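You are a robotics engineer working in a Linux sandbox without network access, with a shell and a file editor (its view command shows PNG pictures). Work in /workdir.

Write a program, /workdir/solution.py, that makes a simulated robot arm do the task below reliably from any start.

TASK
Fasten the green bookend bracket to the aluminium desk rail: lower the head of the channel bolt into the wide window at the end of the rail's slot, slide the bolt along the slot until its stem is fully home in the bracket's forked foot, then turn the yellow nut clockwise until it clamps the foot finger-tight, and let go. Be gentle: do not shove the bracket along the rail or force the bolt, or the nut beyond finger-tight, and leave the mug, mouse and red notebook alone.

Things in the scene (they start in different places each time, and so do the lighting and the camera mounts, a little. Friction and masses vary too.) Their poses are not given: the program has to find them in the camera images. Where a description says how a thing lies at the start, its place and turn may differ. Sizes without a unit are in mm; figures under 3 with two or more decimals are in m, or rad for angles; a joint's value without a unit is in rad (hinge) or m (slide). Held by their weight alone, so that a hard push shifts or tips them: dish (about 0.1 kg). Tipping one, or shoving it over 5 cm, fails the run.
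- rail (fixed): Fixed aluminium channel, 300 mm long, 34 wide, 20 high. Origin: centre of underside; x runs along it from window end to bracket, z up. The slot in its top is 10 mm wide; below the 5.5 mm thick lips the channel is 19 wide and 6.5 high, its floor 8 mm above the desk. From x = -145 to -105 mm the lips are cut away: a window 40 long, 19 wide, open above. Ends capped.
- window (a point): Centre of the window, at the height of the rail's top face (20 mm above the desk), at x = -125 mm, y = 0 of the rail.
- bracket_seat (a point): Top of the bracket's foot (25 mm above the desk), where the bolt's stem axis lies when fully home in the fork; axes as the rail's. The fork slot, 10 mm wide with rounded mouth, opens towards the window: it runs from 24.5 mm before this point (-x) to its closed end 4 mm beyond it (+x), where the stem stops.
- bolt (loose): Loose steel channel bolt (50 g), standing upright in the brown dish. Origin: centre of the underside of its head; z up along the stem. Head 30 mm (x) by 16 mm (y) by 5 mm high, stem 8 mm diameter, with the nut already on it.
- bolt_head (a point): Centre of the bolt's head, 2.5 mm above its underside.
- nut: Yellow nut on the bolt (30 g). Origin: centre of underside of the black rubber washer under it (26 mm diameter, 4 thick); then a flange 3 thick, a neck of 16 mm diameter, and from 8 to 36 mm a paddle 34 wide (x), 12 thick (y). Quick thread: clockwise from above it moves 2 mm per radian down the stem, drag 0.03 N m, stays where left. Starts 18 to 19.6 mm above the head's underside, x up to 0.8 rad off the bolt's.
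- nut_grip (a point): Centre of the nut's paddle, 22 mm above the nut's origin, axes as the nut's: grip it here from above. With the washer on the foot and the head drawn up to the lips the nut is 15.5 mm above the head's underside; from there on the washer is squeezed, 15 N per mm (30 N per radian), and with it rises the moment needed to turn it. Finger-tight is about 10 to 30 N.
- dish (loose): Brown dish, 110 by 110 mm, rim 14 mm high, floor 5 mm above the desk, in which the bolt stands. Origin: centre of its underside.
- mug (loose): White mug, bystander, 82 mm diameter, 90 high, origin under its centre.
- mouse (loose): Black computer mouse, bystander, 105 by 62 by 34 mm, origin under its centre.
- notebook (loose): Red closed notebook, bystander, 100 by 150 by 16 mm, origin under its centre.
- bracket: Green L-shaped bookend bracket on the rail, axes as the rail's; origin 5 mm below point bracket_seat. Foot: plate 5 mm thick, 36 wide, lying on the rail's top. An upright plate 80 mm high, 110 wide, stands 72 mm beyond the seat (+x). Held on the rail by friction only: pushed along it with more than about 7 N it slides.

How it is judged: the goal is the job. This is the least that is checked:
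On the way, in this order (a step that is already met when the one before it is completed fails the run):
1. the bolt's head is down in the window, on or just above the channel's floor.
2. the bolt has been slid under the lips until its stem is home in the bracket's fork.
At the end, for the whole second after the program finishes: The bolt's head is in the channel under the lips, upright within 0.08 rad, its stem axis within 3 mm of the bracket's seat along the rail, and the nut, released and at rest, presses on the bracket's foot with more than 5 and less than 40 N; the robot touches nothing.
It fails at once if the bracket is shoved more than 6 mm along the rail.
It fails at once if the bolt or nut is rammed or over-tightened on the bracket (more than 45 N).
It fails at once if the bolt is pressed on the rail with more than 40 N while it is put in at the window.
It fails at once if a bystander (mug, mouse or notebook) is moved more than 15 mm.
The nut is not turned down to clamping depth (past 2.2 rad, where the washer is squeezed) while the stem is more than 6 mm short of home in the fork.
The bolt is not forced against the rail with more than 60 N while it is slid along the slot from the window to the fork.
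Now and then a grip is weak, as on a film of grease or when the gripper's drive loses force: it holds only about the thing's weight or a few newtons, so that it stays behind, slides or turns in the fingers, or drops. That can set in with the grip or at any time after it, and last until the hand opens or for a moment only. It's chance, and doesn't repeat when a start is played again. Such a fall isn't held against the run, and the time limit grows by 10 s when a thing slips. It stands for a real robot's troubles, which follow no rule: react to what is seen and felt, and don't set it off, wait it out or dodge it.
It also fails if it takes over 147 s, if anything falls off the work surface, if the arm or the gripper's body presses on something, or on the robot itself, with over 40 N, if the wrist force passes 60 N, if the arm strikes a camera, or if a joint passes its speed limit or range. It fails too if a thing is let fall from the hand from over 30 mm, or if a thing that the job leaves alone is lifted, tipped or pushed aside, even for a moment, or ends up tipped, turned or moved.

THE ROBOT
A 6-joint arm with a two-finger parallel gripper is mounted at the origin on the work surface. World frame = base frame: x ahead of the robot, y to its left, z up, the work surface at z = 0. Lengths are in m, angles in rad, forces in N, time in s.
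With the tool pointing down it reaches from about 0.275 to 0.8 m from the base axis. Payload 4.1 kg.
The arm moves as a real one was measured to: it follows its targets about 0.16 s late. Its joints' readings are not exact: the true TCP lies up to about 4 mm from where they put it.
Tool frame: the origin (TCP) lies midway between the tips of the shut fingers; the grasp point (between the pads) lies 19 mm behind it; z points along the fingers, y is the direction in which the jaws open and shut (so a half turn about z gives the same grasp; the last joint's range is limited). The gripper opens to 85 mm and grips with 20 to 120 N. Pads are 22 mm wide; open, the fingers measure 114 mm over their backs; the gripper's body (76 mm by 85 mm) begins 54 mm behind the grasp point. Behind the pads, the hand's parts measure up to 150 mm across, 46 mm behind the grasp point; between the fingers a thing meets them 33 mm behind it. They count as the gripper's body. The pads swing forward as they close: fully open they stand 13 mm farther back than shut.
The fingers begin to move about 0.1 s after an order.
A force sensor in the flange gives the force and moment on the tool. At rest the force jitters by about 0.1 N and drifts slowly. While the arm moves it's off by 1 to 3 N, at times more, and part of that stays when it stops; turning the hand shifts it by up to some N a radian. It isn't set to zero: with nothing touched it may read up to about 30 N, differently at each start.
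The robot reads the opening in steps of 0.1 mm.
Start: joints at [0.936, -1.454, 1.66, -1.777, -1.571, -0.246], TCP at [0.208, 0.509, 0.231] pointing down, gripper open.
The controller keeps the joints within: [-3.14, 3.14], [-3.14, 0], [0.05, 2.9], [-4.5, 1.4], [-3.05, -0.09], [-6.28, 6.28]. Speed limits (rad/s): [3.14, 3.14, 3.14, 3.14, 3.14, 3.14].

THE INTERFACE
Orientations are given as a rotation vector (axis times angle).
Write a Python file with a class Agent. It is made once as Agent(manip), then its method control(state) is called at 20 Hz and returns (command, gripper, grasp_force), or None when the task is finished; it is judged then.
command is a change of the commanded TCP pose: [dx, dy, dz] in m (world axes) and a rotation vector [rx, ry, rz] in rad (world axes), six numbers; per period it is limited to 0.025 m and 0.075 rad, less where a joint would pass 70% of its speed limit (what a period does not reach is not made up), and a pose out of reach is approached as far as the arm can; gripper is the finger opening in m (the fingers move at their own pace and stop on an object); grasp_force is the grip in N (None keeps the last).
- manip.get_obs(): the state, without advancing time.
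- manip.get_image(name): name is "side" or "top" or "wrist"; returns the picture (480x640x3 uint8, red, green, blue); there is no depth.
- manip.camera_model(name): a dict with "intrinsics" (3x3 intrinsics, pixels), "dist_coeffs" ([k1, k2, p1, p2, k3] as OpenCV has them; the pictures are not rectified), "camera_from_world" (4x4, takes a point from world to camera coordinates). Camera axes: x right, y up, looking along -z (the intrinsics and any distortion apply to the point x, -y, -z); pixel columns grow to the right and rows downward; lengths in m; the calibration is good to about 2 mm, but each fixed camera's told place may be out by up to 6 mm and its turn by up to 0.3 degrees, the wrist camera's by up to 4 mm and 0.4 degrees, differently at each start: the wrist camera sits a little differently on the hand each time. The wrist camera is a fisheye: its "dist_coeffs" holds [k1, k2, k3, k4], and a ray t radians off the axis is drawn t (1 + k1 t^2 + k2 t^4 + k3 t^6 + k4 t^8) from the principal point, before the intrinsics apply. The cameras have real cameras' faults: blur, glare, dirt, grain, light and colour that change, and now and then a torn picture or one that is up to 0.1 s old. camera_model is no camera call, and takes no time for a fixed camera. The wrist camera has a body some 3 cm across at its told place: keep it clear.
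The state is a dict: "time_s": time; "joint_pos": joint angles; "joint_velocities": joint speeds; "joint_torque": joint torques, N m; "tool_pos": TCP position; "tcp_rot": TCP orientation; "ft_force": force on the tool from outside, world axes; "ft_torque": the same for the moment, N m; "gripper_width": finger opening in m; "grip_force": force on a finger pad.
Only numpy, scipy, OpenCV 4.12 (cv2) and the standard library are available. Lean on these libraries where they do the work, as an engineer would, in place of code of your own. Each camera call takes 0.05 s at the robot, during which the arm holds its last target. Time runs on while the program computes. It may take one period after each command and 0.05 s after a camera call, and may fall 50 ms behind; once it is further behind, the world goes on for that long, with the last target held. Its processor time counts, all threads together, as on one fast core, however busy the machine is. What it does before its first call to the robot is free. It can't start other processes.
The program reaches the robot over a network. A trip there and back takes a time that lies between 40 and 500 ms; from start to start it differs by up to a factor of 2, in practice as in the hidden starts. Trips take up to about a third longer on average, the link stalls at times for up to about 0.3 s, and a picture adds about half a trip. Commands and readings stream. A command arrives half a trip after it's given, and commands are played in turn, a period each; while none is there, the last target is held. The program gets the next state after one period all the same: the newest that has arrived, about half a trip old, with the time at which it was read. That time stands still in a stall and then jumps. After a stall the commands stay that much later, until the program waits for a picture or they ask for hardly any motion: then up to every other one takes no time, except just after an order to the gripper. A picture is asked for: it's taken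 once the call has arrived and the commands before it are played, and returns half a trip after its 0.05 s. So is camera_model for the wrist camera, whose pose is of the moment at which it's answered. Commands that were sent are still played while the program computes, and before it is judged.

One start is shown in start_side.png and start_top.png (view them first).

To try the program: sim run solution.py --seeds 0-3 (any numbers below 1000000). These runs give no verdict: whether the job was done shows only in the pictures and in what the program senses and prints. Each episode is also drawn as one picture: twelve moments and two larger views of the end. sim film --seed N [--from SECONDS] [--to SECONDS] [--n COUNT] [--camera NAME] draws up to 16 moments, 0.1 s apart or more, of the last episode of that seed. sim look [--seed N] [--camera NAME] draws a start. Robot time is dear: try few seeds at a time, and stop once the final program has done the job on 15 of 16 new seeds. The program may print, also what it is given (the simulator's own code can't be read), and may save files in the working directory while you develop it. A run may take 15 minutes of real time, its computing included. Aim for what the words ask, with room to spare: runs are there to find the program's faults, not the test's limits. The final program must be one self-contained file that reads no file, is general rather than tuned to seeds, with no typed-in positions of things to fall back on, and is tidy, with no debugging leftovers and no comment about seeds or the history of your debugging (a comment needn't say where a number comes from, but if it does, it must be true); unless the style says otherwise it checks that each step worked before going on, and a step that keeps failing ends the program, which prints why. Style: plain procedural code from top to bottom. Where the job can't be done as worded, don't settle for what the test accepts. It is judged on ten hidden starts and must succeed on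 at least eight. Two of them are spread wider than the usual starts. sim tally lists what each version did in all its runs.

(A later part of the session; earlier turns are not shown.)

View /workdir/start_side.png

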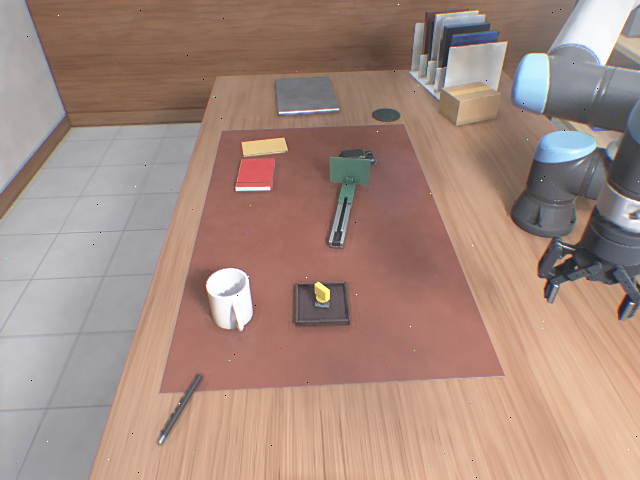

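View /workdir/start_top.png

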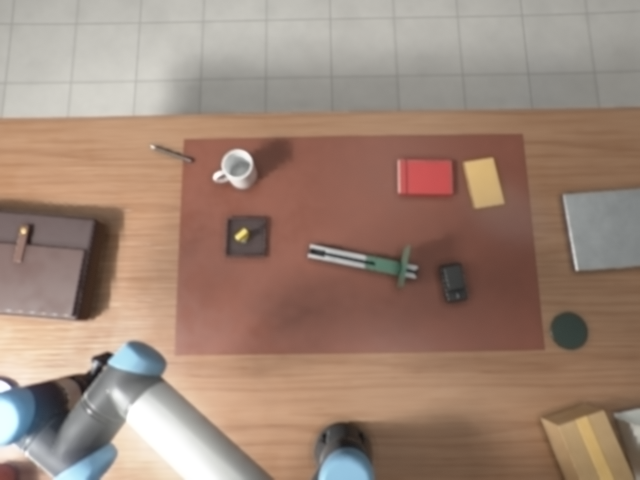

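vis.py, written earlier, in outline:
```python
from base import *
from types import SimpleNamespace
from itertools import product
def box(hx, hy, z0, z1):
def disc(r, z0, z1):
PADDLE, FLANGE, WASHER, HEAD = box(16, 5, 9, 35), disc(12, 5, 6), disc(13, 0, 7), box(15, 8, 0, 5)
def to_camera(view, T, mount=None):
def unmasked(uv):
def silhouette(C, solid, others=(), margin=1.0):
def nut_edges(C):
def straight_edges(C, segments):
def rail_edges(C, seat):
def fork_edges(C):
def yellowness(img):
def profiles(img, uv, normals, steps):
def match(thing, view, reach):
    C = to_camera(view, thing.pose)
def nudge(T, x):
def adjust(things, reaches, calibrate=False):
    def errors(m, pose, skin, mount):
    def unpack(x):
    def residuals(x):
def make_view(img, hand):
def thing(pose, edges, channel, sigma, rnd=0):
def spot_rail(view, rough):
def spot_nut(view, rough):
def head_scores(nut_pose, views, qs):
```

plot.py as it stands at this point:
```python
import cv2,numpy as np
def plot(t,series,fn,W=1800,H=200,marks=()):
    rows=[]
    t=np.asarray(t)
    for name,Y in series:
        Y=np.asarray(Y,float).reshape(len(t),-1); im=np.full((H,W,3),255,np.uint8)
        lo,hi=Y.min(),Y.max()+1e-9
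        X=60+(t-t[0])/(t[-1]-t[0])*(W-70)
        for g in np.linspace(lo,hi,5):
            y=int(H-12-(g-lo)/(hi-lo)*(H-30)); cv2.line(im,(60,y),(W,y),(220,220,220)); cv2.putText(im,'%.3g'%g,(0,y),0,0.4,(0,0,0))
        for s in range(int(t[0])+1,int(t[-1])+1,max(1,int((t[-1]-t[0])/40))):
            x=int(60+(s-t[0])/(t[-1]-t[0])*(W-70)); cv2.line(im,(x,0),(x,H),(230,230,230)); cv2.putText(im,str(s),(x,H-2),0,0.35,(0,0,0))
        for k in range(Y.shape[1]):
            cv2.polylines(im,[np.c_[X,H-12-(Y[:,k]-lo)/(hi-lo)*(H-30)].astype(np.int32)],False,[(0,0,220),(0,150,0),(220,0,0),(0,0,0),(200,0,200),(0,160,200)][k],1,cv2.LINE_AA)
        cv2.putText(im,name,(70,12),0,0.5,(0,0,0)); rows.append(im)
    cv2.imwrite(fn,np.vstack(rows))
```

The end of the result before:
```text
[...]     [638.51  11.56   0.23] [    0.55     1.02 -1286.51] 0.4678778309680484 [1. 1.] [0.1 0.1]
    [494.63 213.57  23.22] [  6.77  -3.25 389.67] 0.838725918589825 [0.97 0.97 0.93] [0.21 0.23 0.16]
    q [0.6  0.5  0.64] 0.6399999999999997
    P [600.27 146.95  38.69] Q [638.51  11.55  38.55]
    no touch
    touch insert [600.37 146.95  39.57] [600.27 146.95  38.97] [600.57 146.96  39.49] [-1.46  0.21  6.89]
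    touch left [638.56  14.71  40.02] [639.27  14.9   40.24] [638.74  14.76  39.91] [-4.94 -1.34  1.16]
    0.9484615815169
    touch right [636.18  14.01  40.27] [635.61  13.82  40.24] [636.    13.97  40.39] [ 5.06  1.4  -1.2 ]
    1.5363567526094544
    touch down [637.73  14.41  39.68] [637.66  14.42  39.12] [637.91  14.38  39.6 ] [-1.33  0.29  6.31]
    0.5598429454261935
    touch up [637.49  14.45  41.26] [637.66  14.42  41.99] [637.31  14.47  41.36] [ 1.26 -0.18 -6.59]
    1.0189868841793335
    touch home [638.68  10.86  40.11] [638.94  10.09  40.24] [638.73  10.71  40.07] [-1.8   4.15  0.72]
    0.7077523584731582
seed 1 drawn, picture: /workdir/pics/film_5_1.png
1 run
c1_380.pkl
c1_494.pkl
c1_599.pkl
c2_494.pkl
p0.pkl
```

```bash
cd /workdir; cat > t4.py <<'E'
from vis import *
from plot import plot
import pickle,glob
np.set_printoptions(precision=2,suppress=True,linewidth=170)
top,pics,log=pickle.load(open('d/c2_494.pkl','rb'))
H=[p[1][20:300,200:440,1].astype(np.float32) for p in pics if p[0]=='hyst']
for h in H:
    w=np.eye(2,3,dtype=np.float32); print(cv2.findTransformECC(H[0],h,w,cv2.MOTION_TRANSLATION)[1][:,2])
ims=[p[1][...,::-1] for p in pics[-9:]]
cv2.imwrite('m.png',np.vstack([np.hstack(ims[i:i+3]) for i in (0,3,6)]))
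def pl(L,fn):
    t=[l[0]['time_s'] for l in L]
    F=np.array([l[0]['ft_force'] for l in L]);M=np.array([l[0]['ft_torque'] for l in L])
    plot(t,[('F',F-F[0]),('Mz',M[:,2]-M[0,2]),('yaw',[(wrap(yaw_of(frame(l[0]['tool_pos'],l[0]['tcp_rot'])))) for l in L]),('err',[np.clip((l[0]['tool_pos']-l[1])*1e3,-2,2) for l in L]),('w',[min(l[0]['gripper_width']*1e3,15) for l in L]),('g',[l[0]['grip_force'] for l in L])],fn,H=220)
i=[l[3] for l in log].index('grip')
pl(log[i:],'g.png')
i=[l[3] for l in log].index('turn')
pl(log[i-5:],'g1.png')
E
python3 t4.py
```

View /workdir/m.png

View /workdir/g.png

View /workdir/g1.png

View /workdir/pics/film_5_1.png

```text
[-0.  0.]
[0.07 0.17]
[0.03 0.21]
[0.03 0.01]
[ 0.03 -0.  ]
[0.04 0.04]
```

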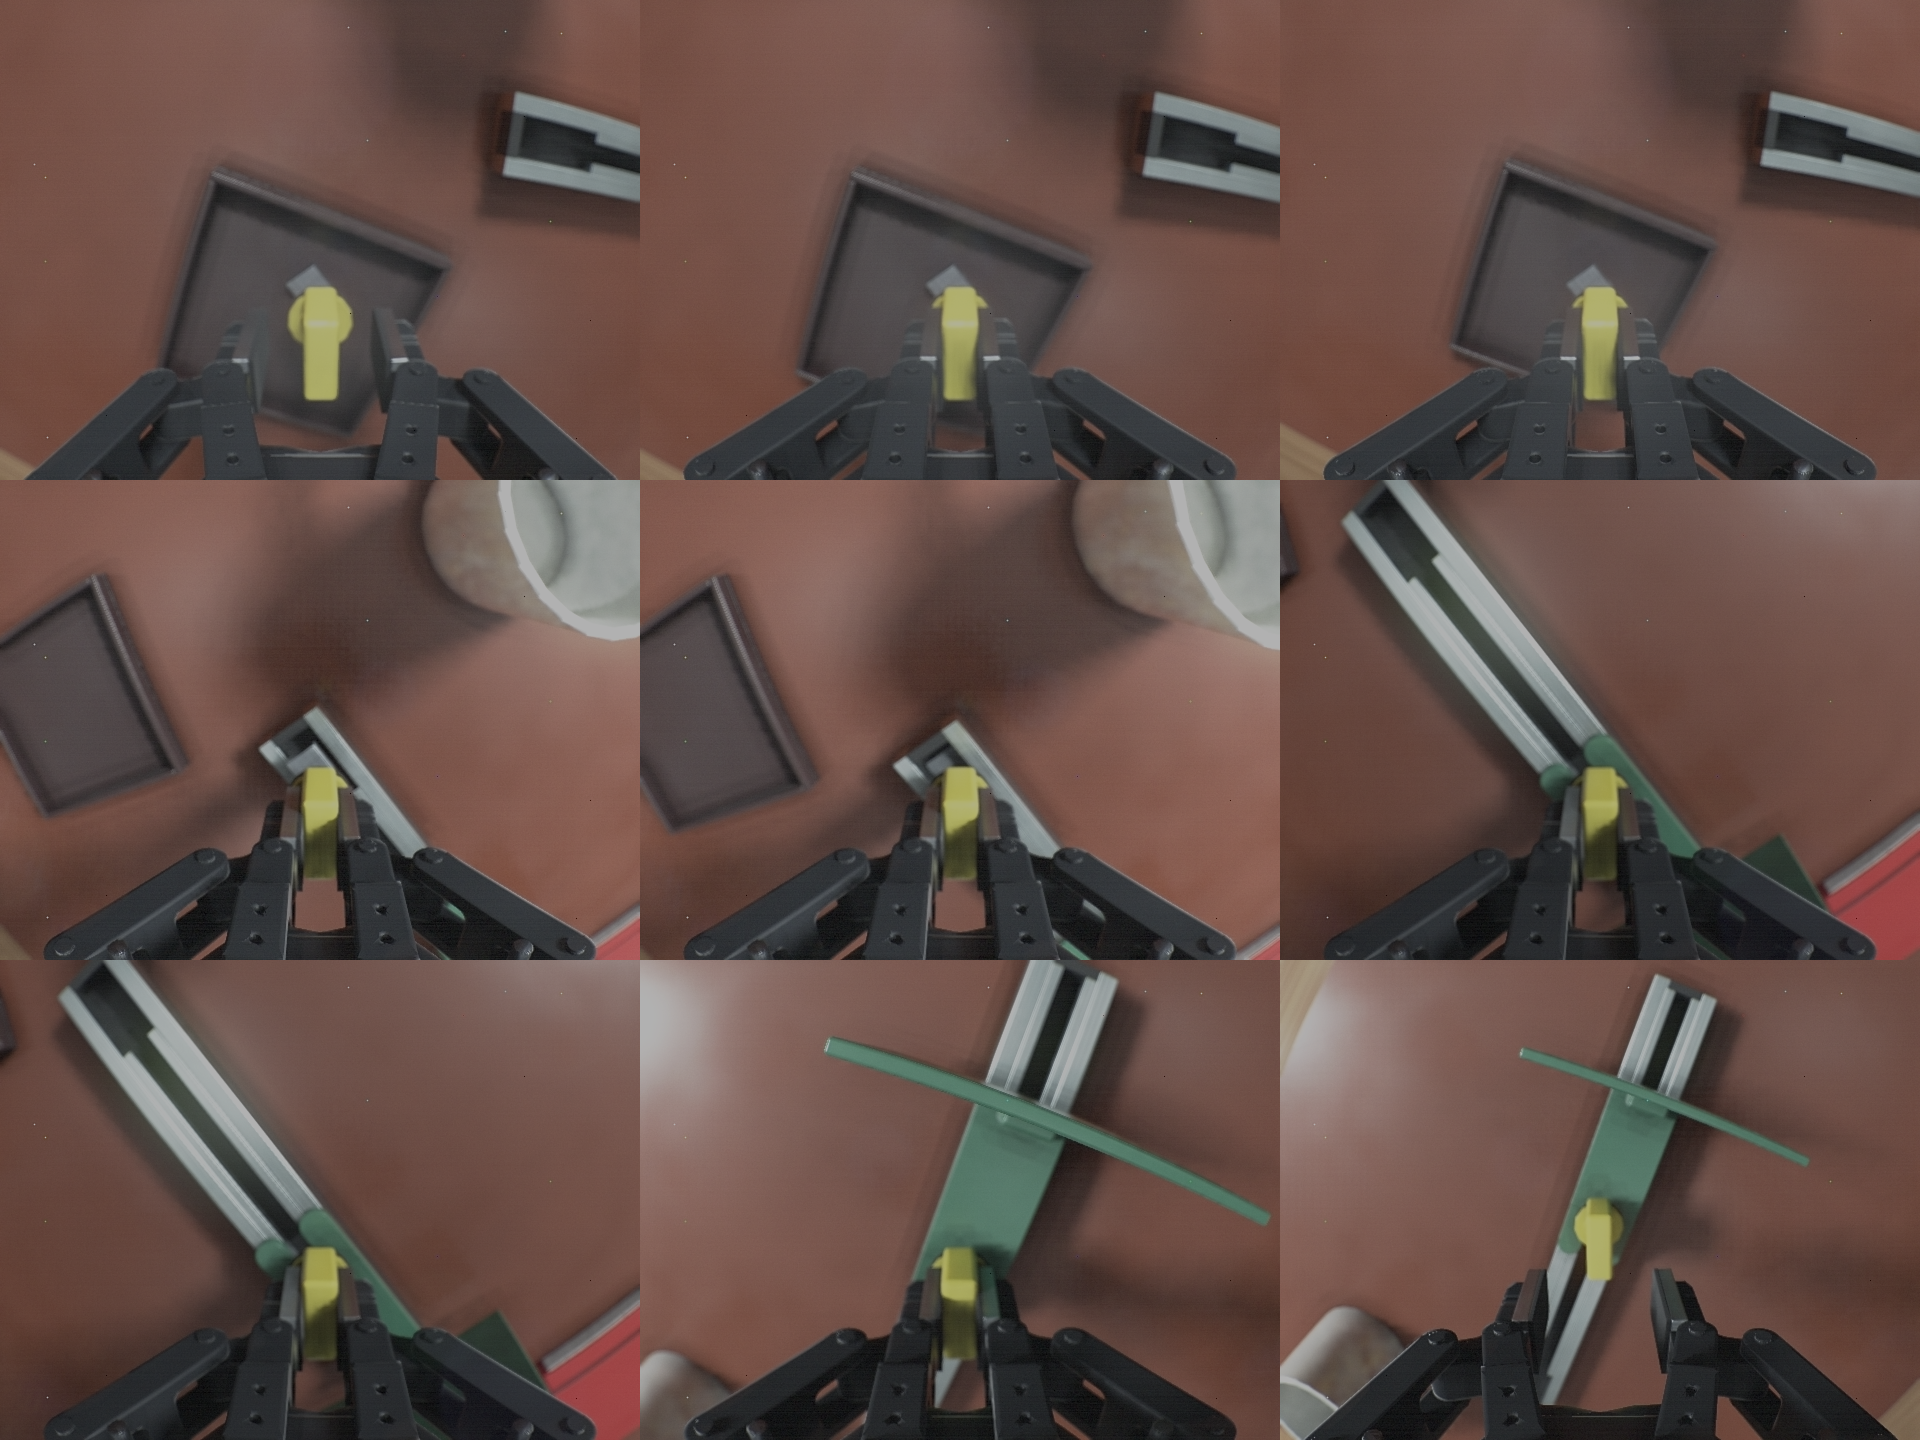

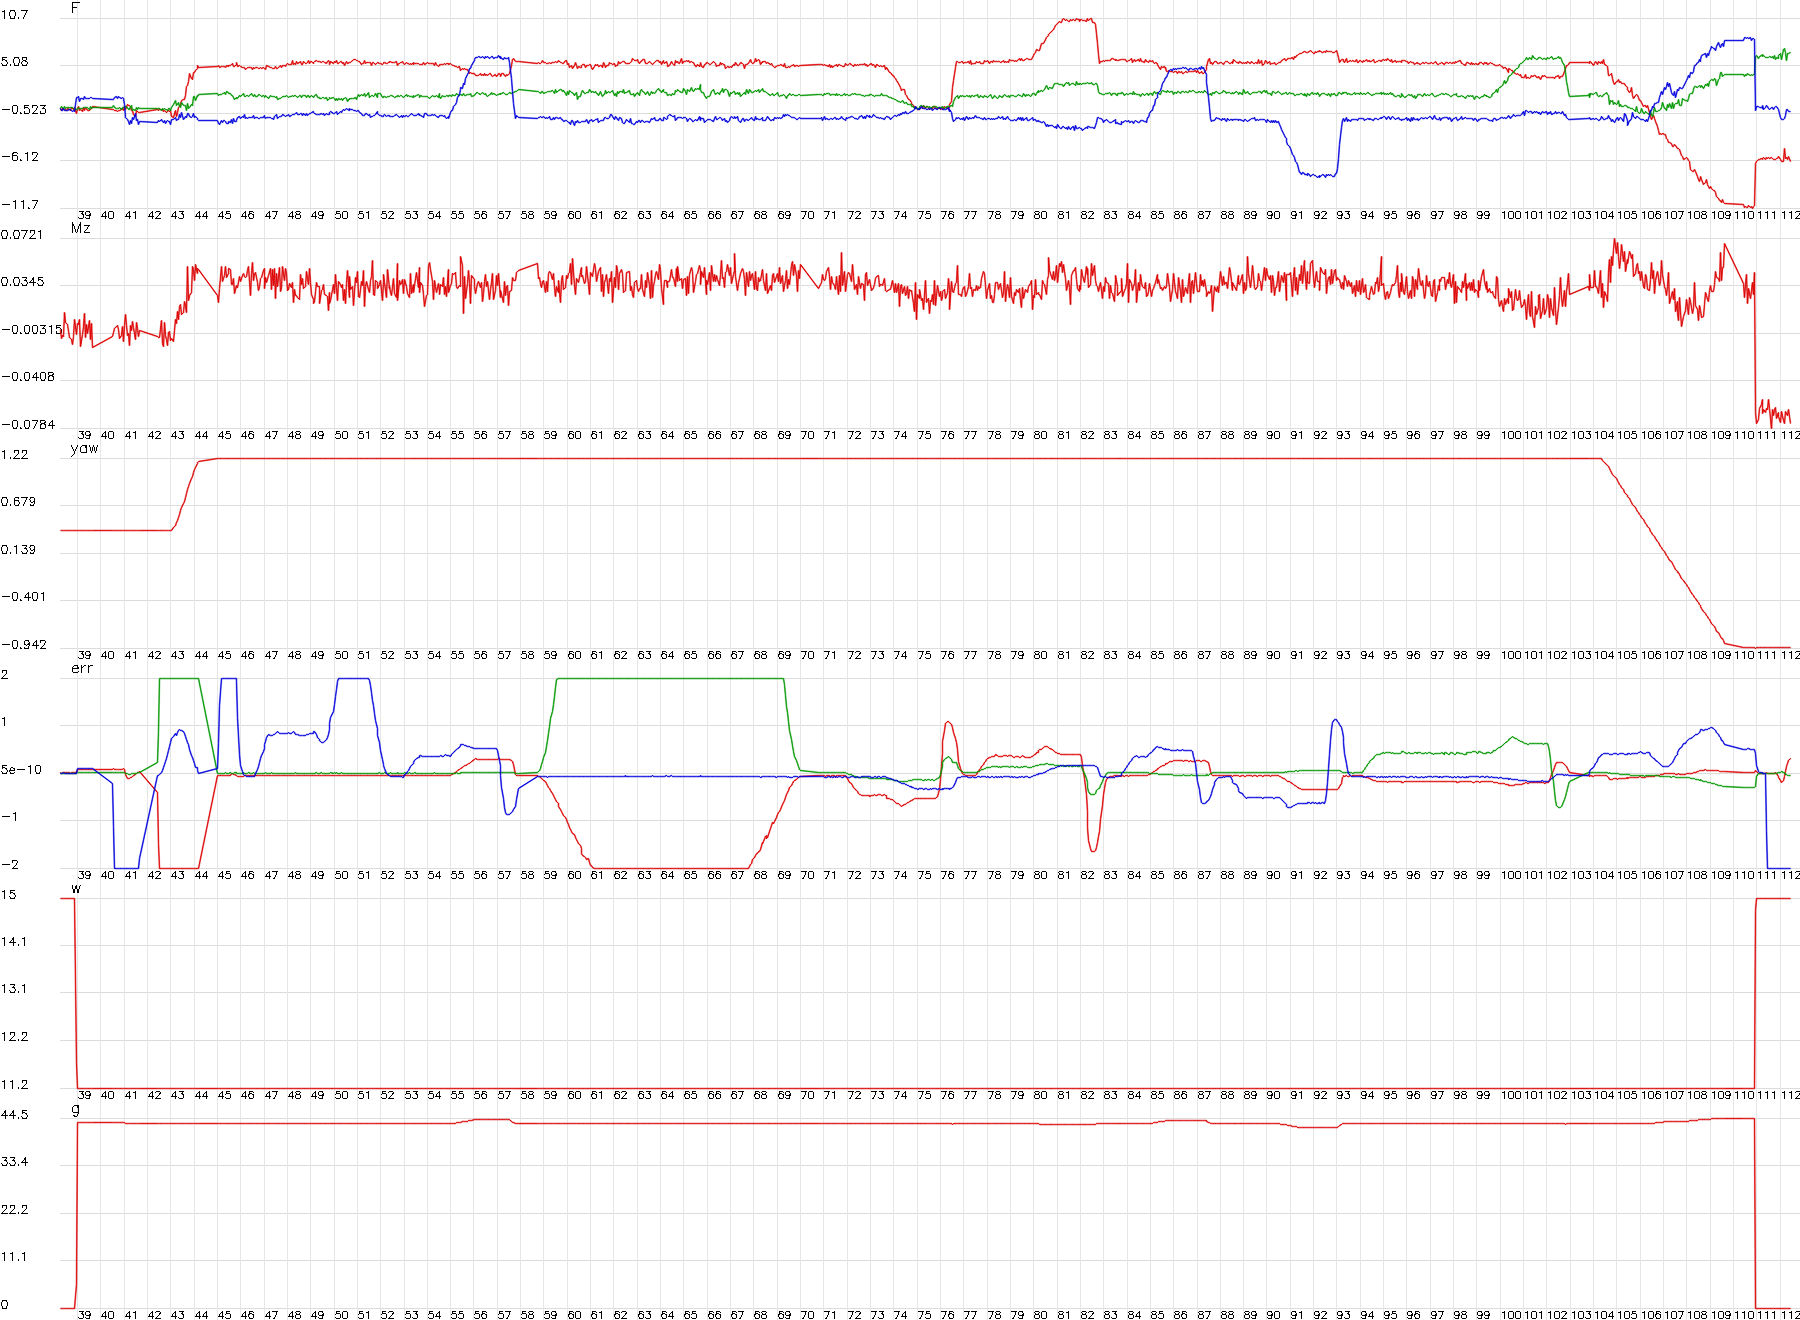

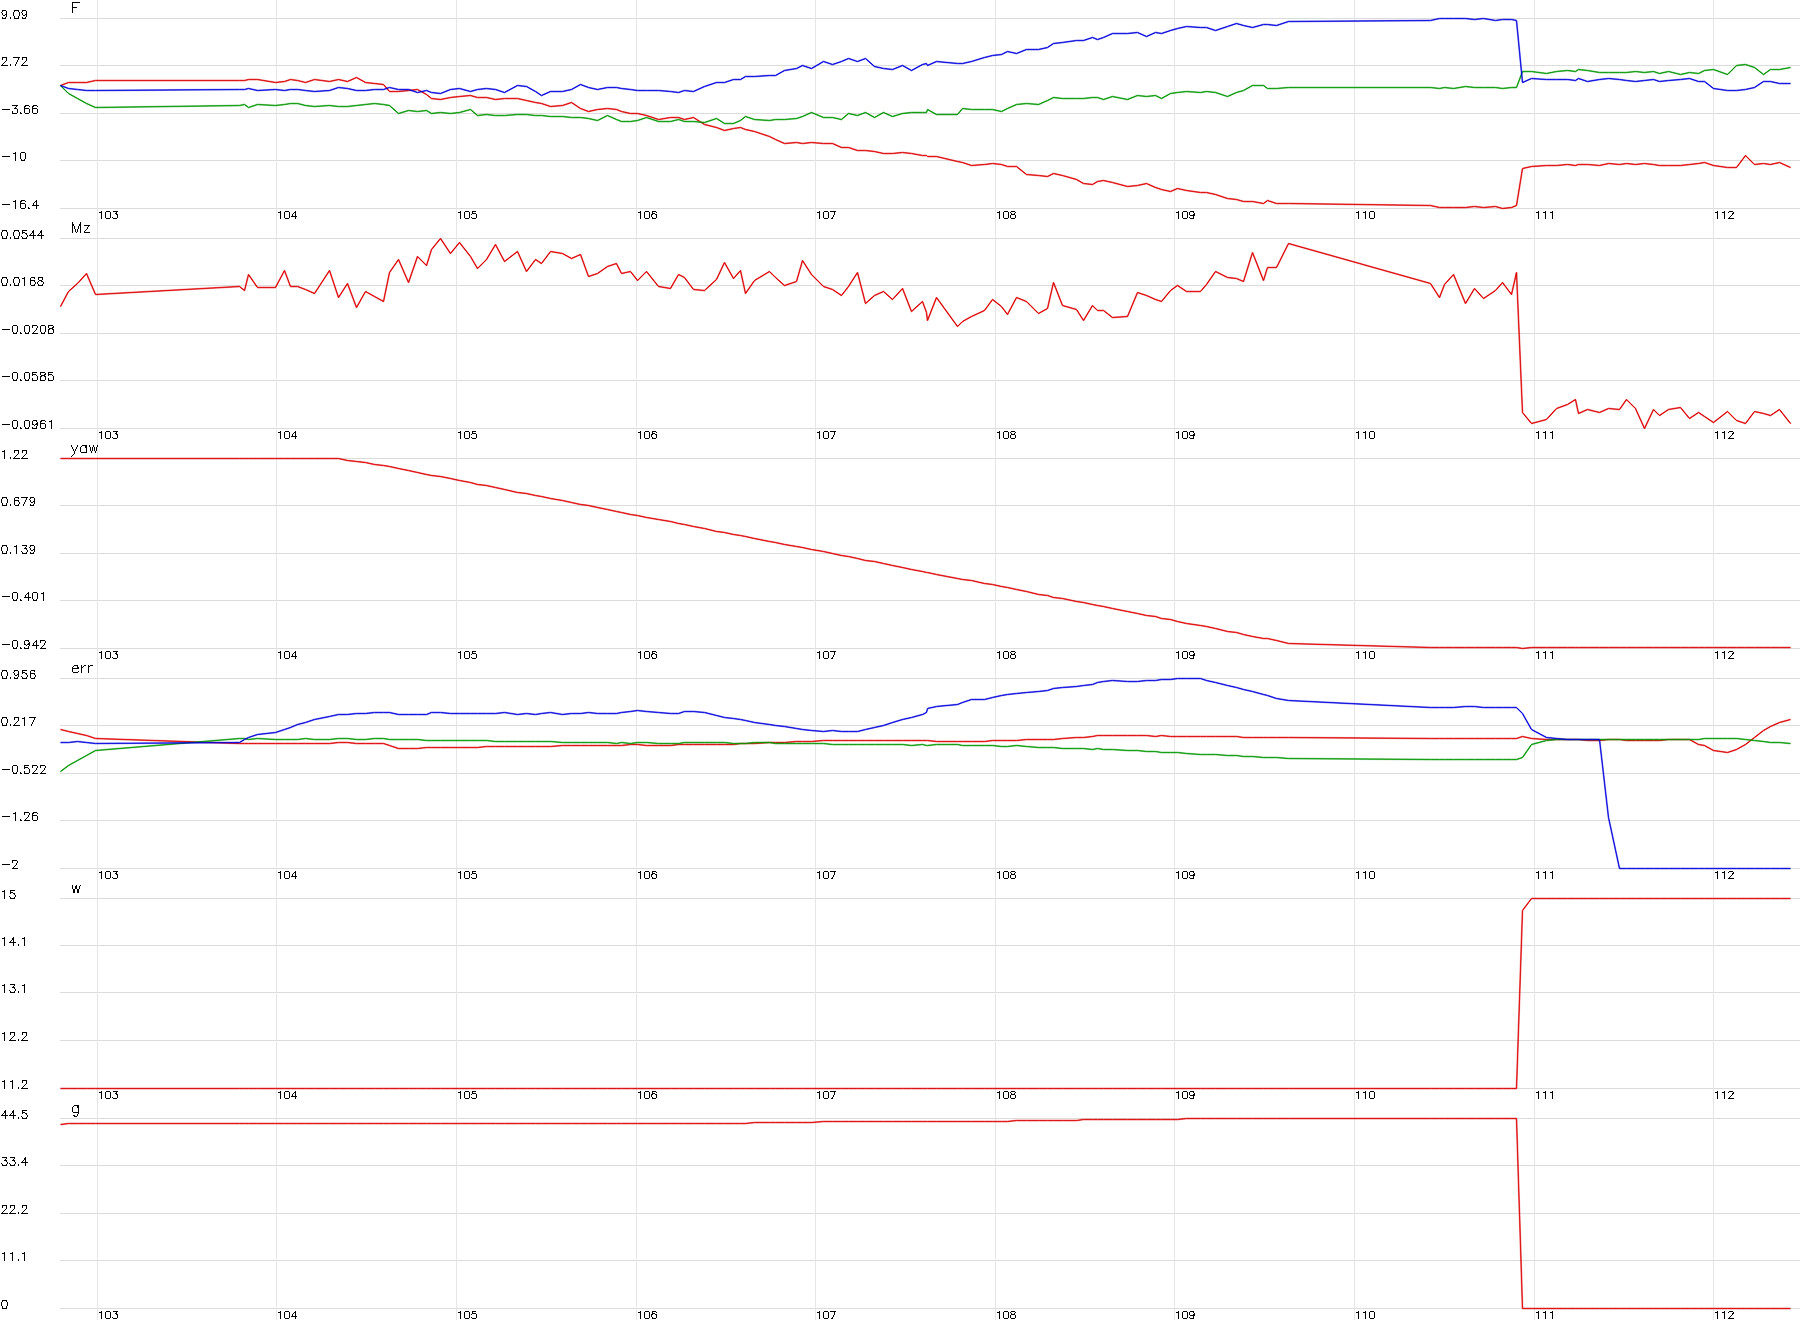

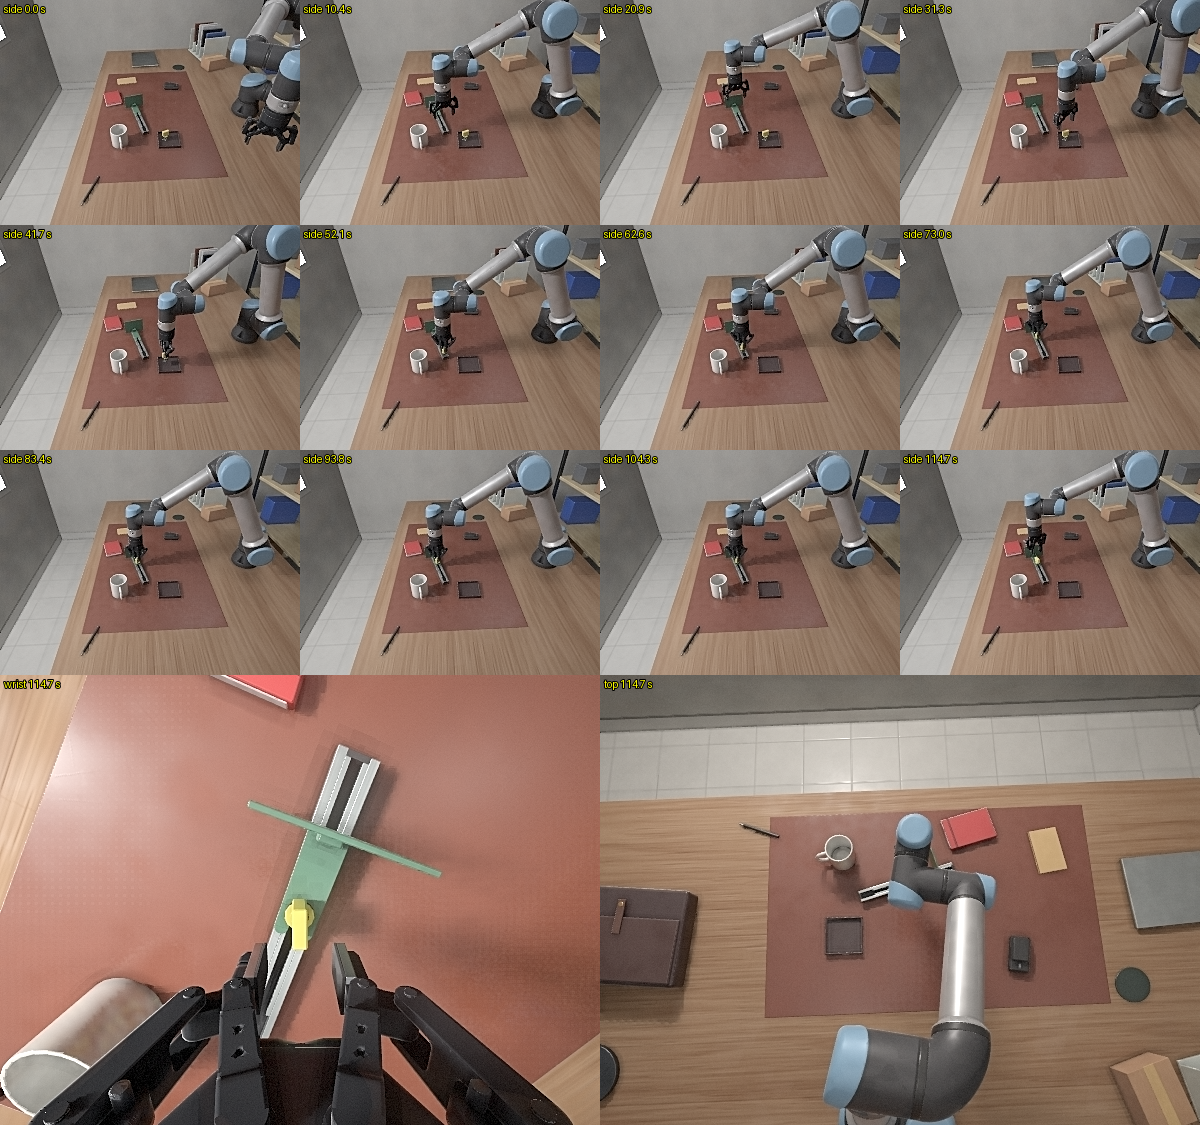

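```bash
cd /workdir; cat > t5.py <<'E'
from vis import *
from plot import plot
import pickle,glob
np.set_printoptions(precision=3,suppress=True,linewidth=170)
top,pics,log=pickle.load(open('d/c2_494.pkl','rb'))
Y=lambda l:yaw_of(frame(l[0]['tool_pos'],l[0]['tcp_rot']))
re=[l for l in log if l[3]=='rehearse']; tu=[l for l in log if l[3] in('turn','open')]
W=lambda l:np.r_[l[0]['ft_force'],l[0]['ft_torque']]
ry=np.array([Y(l) for l in re]); RW=np.array([W(l) for l in re])
P=np.polyfit(ry,RW,6)
print((RW-np.array([np.polyval(P[:,k],ry) for k in range(6)]).T).std(0))
for l in tu[::2]:
    y=Y(l); print('%.2f %.3f'%(l[0]['time_s'],-1.283+np.pi-y),W(l)-[np.polyval(P[:,k],y) for k in range(6)],l[0]['joint_torque'][5].round(3),(y-l[2]).round(5))
print([ (round(l[0]['joint_torque'][5],3)) for l in log[-400:-370]])
E
python3 t5.py
```

```text
[0.315 0.299 0.311 0.007 0.007 0.007]
103.79 0.640 [-0.046 -0.36  -0.626 -0.007 -0.021 -0.008] -0.074 0.02001
103.84 0.640 [ 0.131 -0.59  -0.439  0.005 -0.011  0.002] 0.028 0.06
103.99 0.640 [-0.348 -0.314 -0.632  0.004  0.005 -0.008] 0.046 0.1
104.08 0.640 [ 0.149 -0.042 -0.546  0.004 -0.01  -0.007] -0.024 0.14
104.16 0.640 [-0.252 -0.37  -0.729  0.002 -0.007 -0.01 ] -0.091 0.18001
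104.29 0.642 [-0.103 -0.327 -0.672  0.011 -0.011  0.005] 0.464 0.21785
104.39 0.663 [ 0.007 -0.344 -0.457 -0.002  0.006 -0.005] 0.192 0.23709
104.49 0.693 [ 0.042 -0.023 -0.7   -0.003 -0.002 -0.01 ] 0.099 0.24679
104.59 0.729 [-0.04   0.14  -0.618  0.018  0.043 -0.017] 0.045 0.25102
104.67 0.761 [-0.899 -0.887 -0.663 -0.036  0.268  0.018] 0.086 0.25893
104.78 0.804 [-0.392 -0.459 -0.991 -0.056  0.227  0.022] 0.019 0.25612
104.86 0.834 [-1.303 -0.678 -0.963 -0.059  0.209  0.029] 0.062 0.26622
104.97 0.877 [-0.911 -0.515 -0.653 -0.08   0.194  0.027] 0.035 0.26295
105.08 0.920 [-0.395  0.063 -0.819 -0.072  0.182  0.027] 0.075 0.25963
105.17 0.957 [-0.408 -0.417 -0.428 -0.092  0.162  0.025] 0.125 0.26296
105.27 0.997 [-0.299 -0.558 -0.951 -0.102  0.15   0.026] 0.086 0.26295
105.39 1.047 [-0.193 -0.252 -0.134 -0.105  0.126  0.02 ] -0.01 0.25296
105.47 1.080 [-0.44  -0.433 -1.347 -0.117  0.123  0.028] 0.11 0.25962
105.59 1.127 [-0.363 -0.505 -0.84  -0.129  0.104  0.038] 0.057 0.25294
105.69 1.167 [-0.521 -0.543  0.149 -0.138  0.091  0.039] -0.005 0.25293
105.78 1.204 [-0.347 -0.868 -0.566 -0.147  0.102  0.026] 0.164 0.25627
105.89 1.247 [-0.031 -0.77  -0.297 -0.148  0.072  0.036] 0.079 0.25292
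105.97 1.277 [-0.343 -1.015 -0.532 -0.144  0.074  0.03 ] 0.097 0.26293
106.06 1.314 [-0.285 -0.496 -0.584 -0.147  0.071  0.032] 0.034 0.26627
106.19 1.367 [-0.256 -1.07  -0.707 -0.152  0.053  0.021] 0.065 0.25292
106.27 1.397 [-0.292 -1.03  -0.625 -0.158  0.07   0.032] 0.09 0.26293
106.38 1.444 [-0.522 -1.281 -0.097 -0.155  0.096  0.023] 0.029 0.25627
106.49 1.487 [-1.073 -1.445  0.475 -0.137  0.145  0.048] 0.049 0.25294
106.58 1.524 [-0.337 -1.115  0.868 -0.125  0.2    0.044] 0.033 0.25628
106.66 1.554 [-0.712 -1.     1.302 -0.113  0.257  0.037] -0.001 0.26628
106.78 1.600 [-1.443 -1.034  1.404 -0.113  0.314  0.042] 0.078 0.25964
106.89 1.647 [-1.534 -0.95   2.42  -0.111  0.368  0.041] 0.046 0.25296
106.97 1.680 [-1.237 -0.231  2.405 -0.117  0.432  0.048] 0.032 0.25963
107.09 1.727 [-1.093 -1.013  2.932 -0.12   0.451  0.039] 0.076 0.25295
107.18 1.764 [-1.319 -0.691  3.791 -0.127  0.461  0.043] 0.067 0.25629
107.28 1.800 [-1.47  -0.669  3.666 -0.135  0.477  0.032] 0.021 0.25962
107.38 1.840 [-1.646 -0.722  2.433 -0.145  0.484  0.044] 0.097 0.25961
107.48 1.884 [-1.134 -1.007  2.783 -0.146  0.485  0.049] 0.052 0.25629
107.59 1.927 [-1.301 -1.064  2.95  -0.147  0.506  0.041] -0.005 0.25295
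107.62 1.940 [-1.322 -0.716  2.855 -0.146  0.508  0.027] 0.117 0.2796
107.79 2.007 [-1.695 -1.62   3.046 -0.155  0.531  0.026] 0.005 0.25294
107.87 2.037 [-1.937 -1.075  3.279 -0.164  0.562  0.036] 0.005 0.26296
107.98 2.084 [-1.48  -1.339  4.089 -0.158  0.625  0.052] 0.102 0.25628
108.07 2.117 [-1.727 -1.262  4.603 -0.171  0.681  0.042] 0.115 0.26294
108.17 2.160 [-2.549 -0.889  4.989 -0.176  0.756  0.055] 0.061 0.25961
108.29 2.207 [-2.593 -0.741  5.145 -0.198  0.827  0.053] 0.16 0.25295
108.38 2.240 [-2.402 -0.569  5.804 -0.202  0.86   0.057] 0.081 0.25959
108.49 2.287 [-3.204 -0.864  6.119 -0.21   0.915  0.048] 0.067 0.25294
108.57 2.317 [-2.843 -0.936  6.335 -0.231  0.922  0.058] 0.069 0.26295
108.65 2.350 [-2.891 -1.031  7.041 -0.245  0.942  0.054] 0.139 0.26961
108.79 2.407 [-3.16  -1.283  7.192 -0.262  1.008  0.077] 0.047 0.25294
108.89 2.447 [-3.203 -1.504  7.212 -0.3    1.075  0.074] 0.12 0.25292
108.97 2.480 [-3.7   -1.517  7.528 -0.309  1.111  0.083] 0.086 0.25959
109.07 2.517 [-3.581 -1.428  8.033 -0.332  1.152  0.085] 0.172 0.26291
109.17 2.560 [-3.721 -1.708  7.894 -0.361  1.208  0.093] 0.085 0.23958
109.29 2.607 [-4.408 -2.795  8.13  -0.383  1.268  0.101] 0.177 0.19291
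109.38 2.644 [-4.828 -2.277  8.194 -0.414  1.327  0.099] 0.138 0.15621
109.49 2.687 [-5.05  -1.934  8.411 -0.426  1.39   0.102] 0.171 0.11289
109.57 2.717 [-5.041 -2.531  8.206 -0.431  1.433  0.115] 0.079 0.08288
110.42 2.800 [-5.242 -2.937  8.919 -0.48   1.524  0.105] 0.049 -9e-05
110.50 2.800 [-5.509 -2.982  9.212 -0.483  1.526  0.105] 0.118 -0.0001
110.62 2.800 [-5.531 -2.902  9.198 -0.476  1.539  0.09 ] 0.19 -0.0001
110.72 2.800 [-5.523 -3.066  9.201 -0.483  1.537  0.094] 0.111 -0.0001
110.83 2.800 [-5.632 -3.156  9.097 -0.473  1.536  0.106] 0.066 -0.0001
110.90 2.800 [-5.284 -3.015  8.975 -0.469  1.533  0.114] 0.128 -0.0001
110.98 2.800 [-0.103 -0.808  1.127 -0.005 -0.002 -0.006] -0.068 -8e-05
111.12 2.800 [ 0.093 -0.917  1.056 -0.019 -0.014  0.006] -0.033 1e-05
111.23 2.800 [ 0.043 -0.835  0.898 -0.02   0.01   0.014] -0.088 1e-05
111.30 2.800 [ 0.268 -0.734  0.786 -0.011 -0.001  0.006] -0.059 1e-05
111.42 2.800 [ 0.379 -1.012  1.221 -0.013  0.004  0.006] 0.029 -0.0
111.52 2.800 [ 0.302 -0.938  0.902 -0.019 -0.004  0.013] 0.04 1e-05
111.62 2.800 [ 0.282 -0.938  0.969 -0.014 -0.008 -0.009] -0.056 -0.0
111.70 2.800 [ 0.056 -1.062  0.729 -0.014 -0.003  0.001] -0.035 1e-05
111.82 2.800 [ 0.098 -1.229  1.104 -0.02   0.014  0.007] -0.039 1e-05
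111.92 2.800 [ 0.338 -1.062  0.77  -0.023 -0.004  0.003] -0.034 -0.0
112.00 2.800 [ 0.074 -0.52  -0.203 -0.021 -0.018 -0.005] 0.048 -2e-05
112.12 2.800 [-0.163 -0.02  -0.453  0.012  0.014 -0.003] 0.077 -3e-05
112.22 2.800 [ 0.211 -0.372  0.041 -0.005  0.008  0.004] 0.008 -2e-05
112.32 2.800 [ 0.139 -0.551  0.812  0.    -0.002  0.001] -0.057 -0.0
112.42 2.800 [-0.204 -0.375  0.513  0.006 -0.005 -0.005] -0.034 2e-05
[np.float64(0.032), np.float64(-0.01), np.float64(0.101), np.float64(0.082), np.float64(0.053), np.float64(-0.023), np.float64(0.0), np.float64(0.071), np.float64(-0.014), np.float64(0.078), np.float64(0.038), np.float64(0.014), np.float64(-0.049), np.float64(0.073), np.float64(-0.048), np.float64(0.016), np.float64(0.037), np.float64(0.095), np.float64(0.032), np.float64(0.084), np.float64(-0.103), np.float64(0.082), np.float64(-0.112), np.float64(0.009), np.float64(0.008), np.float64(0.019), np.float64(-0.033), np.float64(0.128), np.float64(-0.015), np.float64(-0.058)]
```

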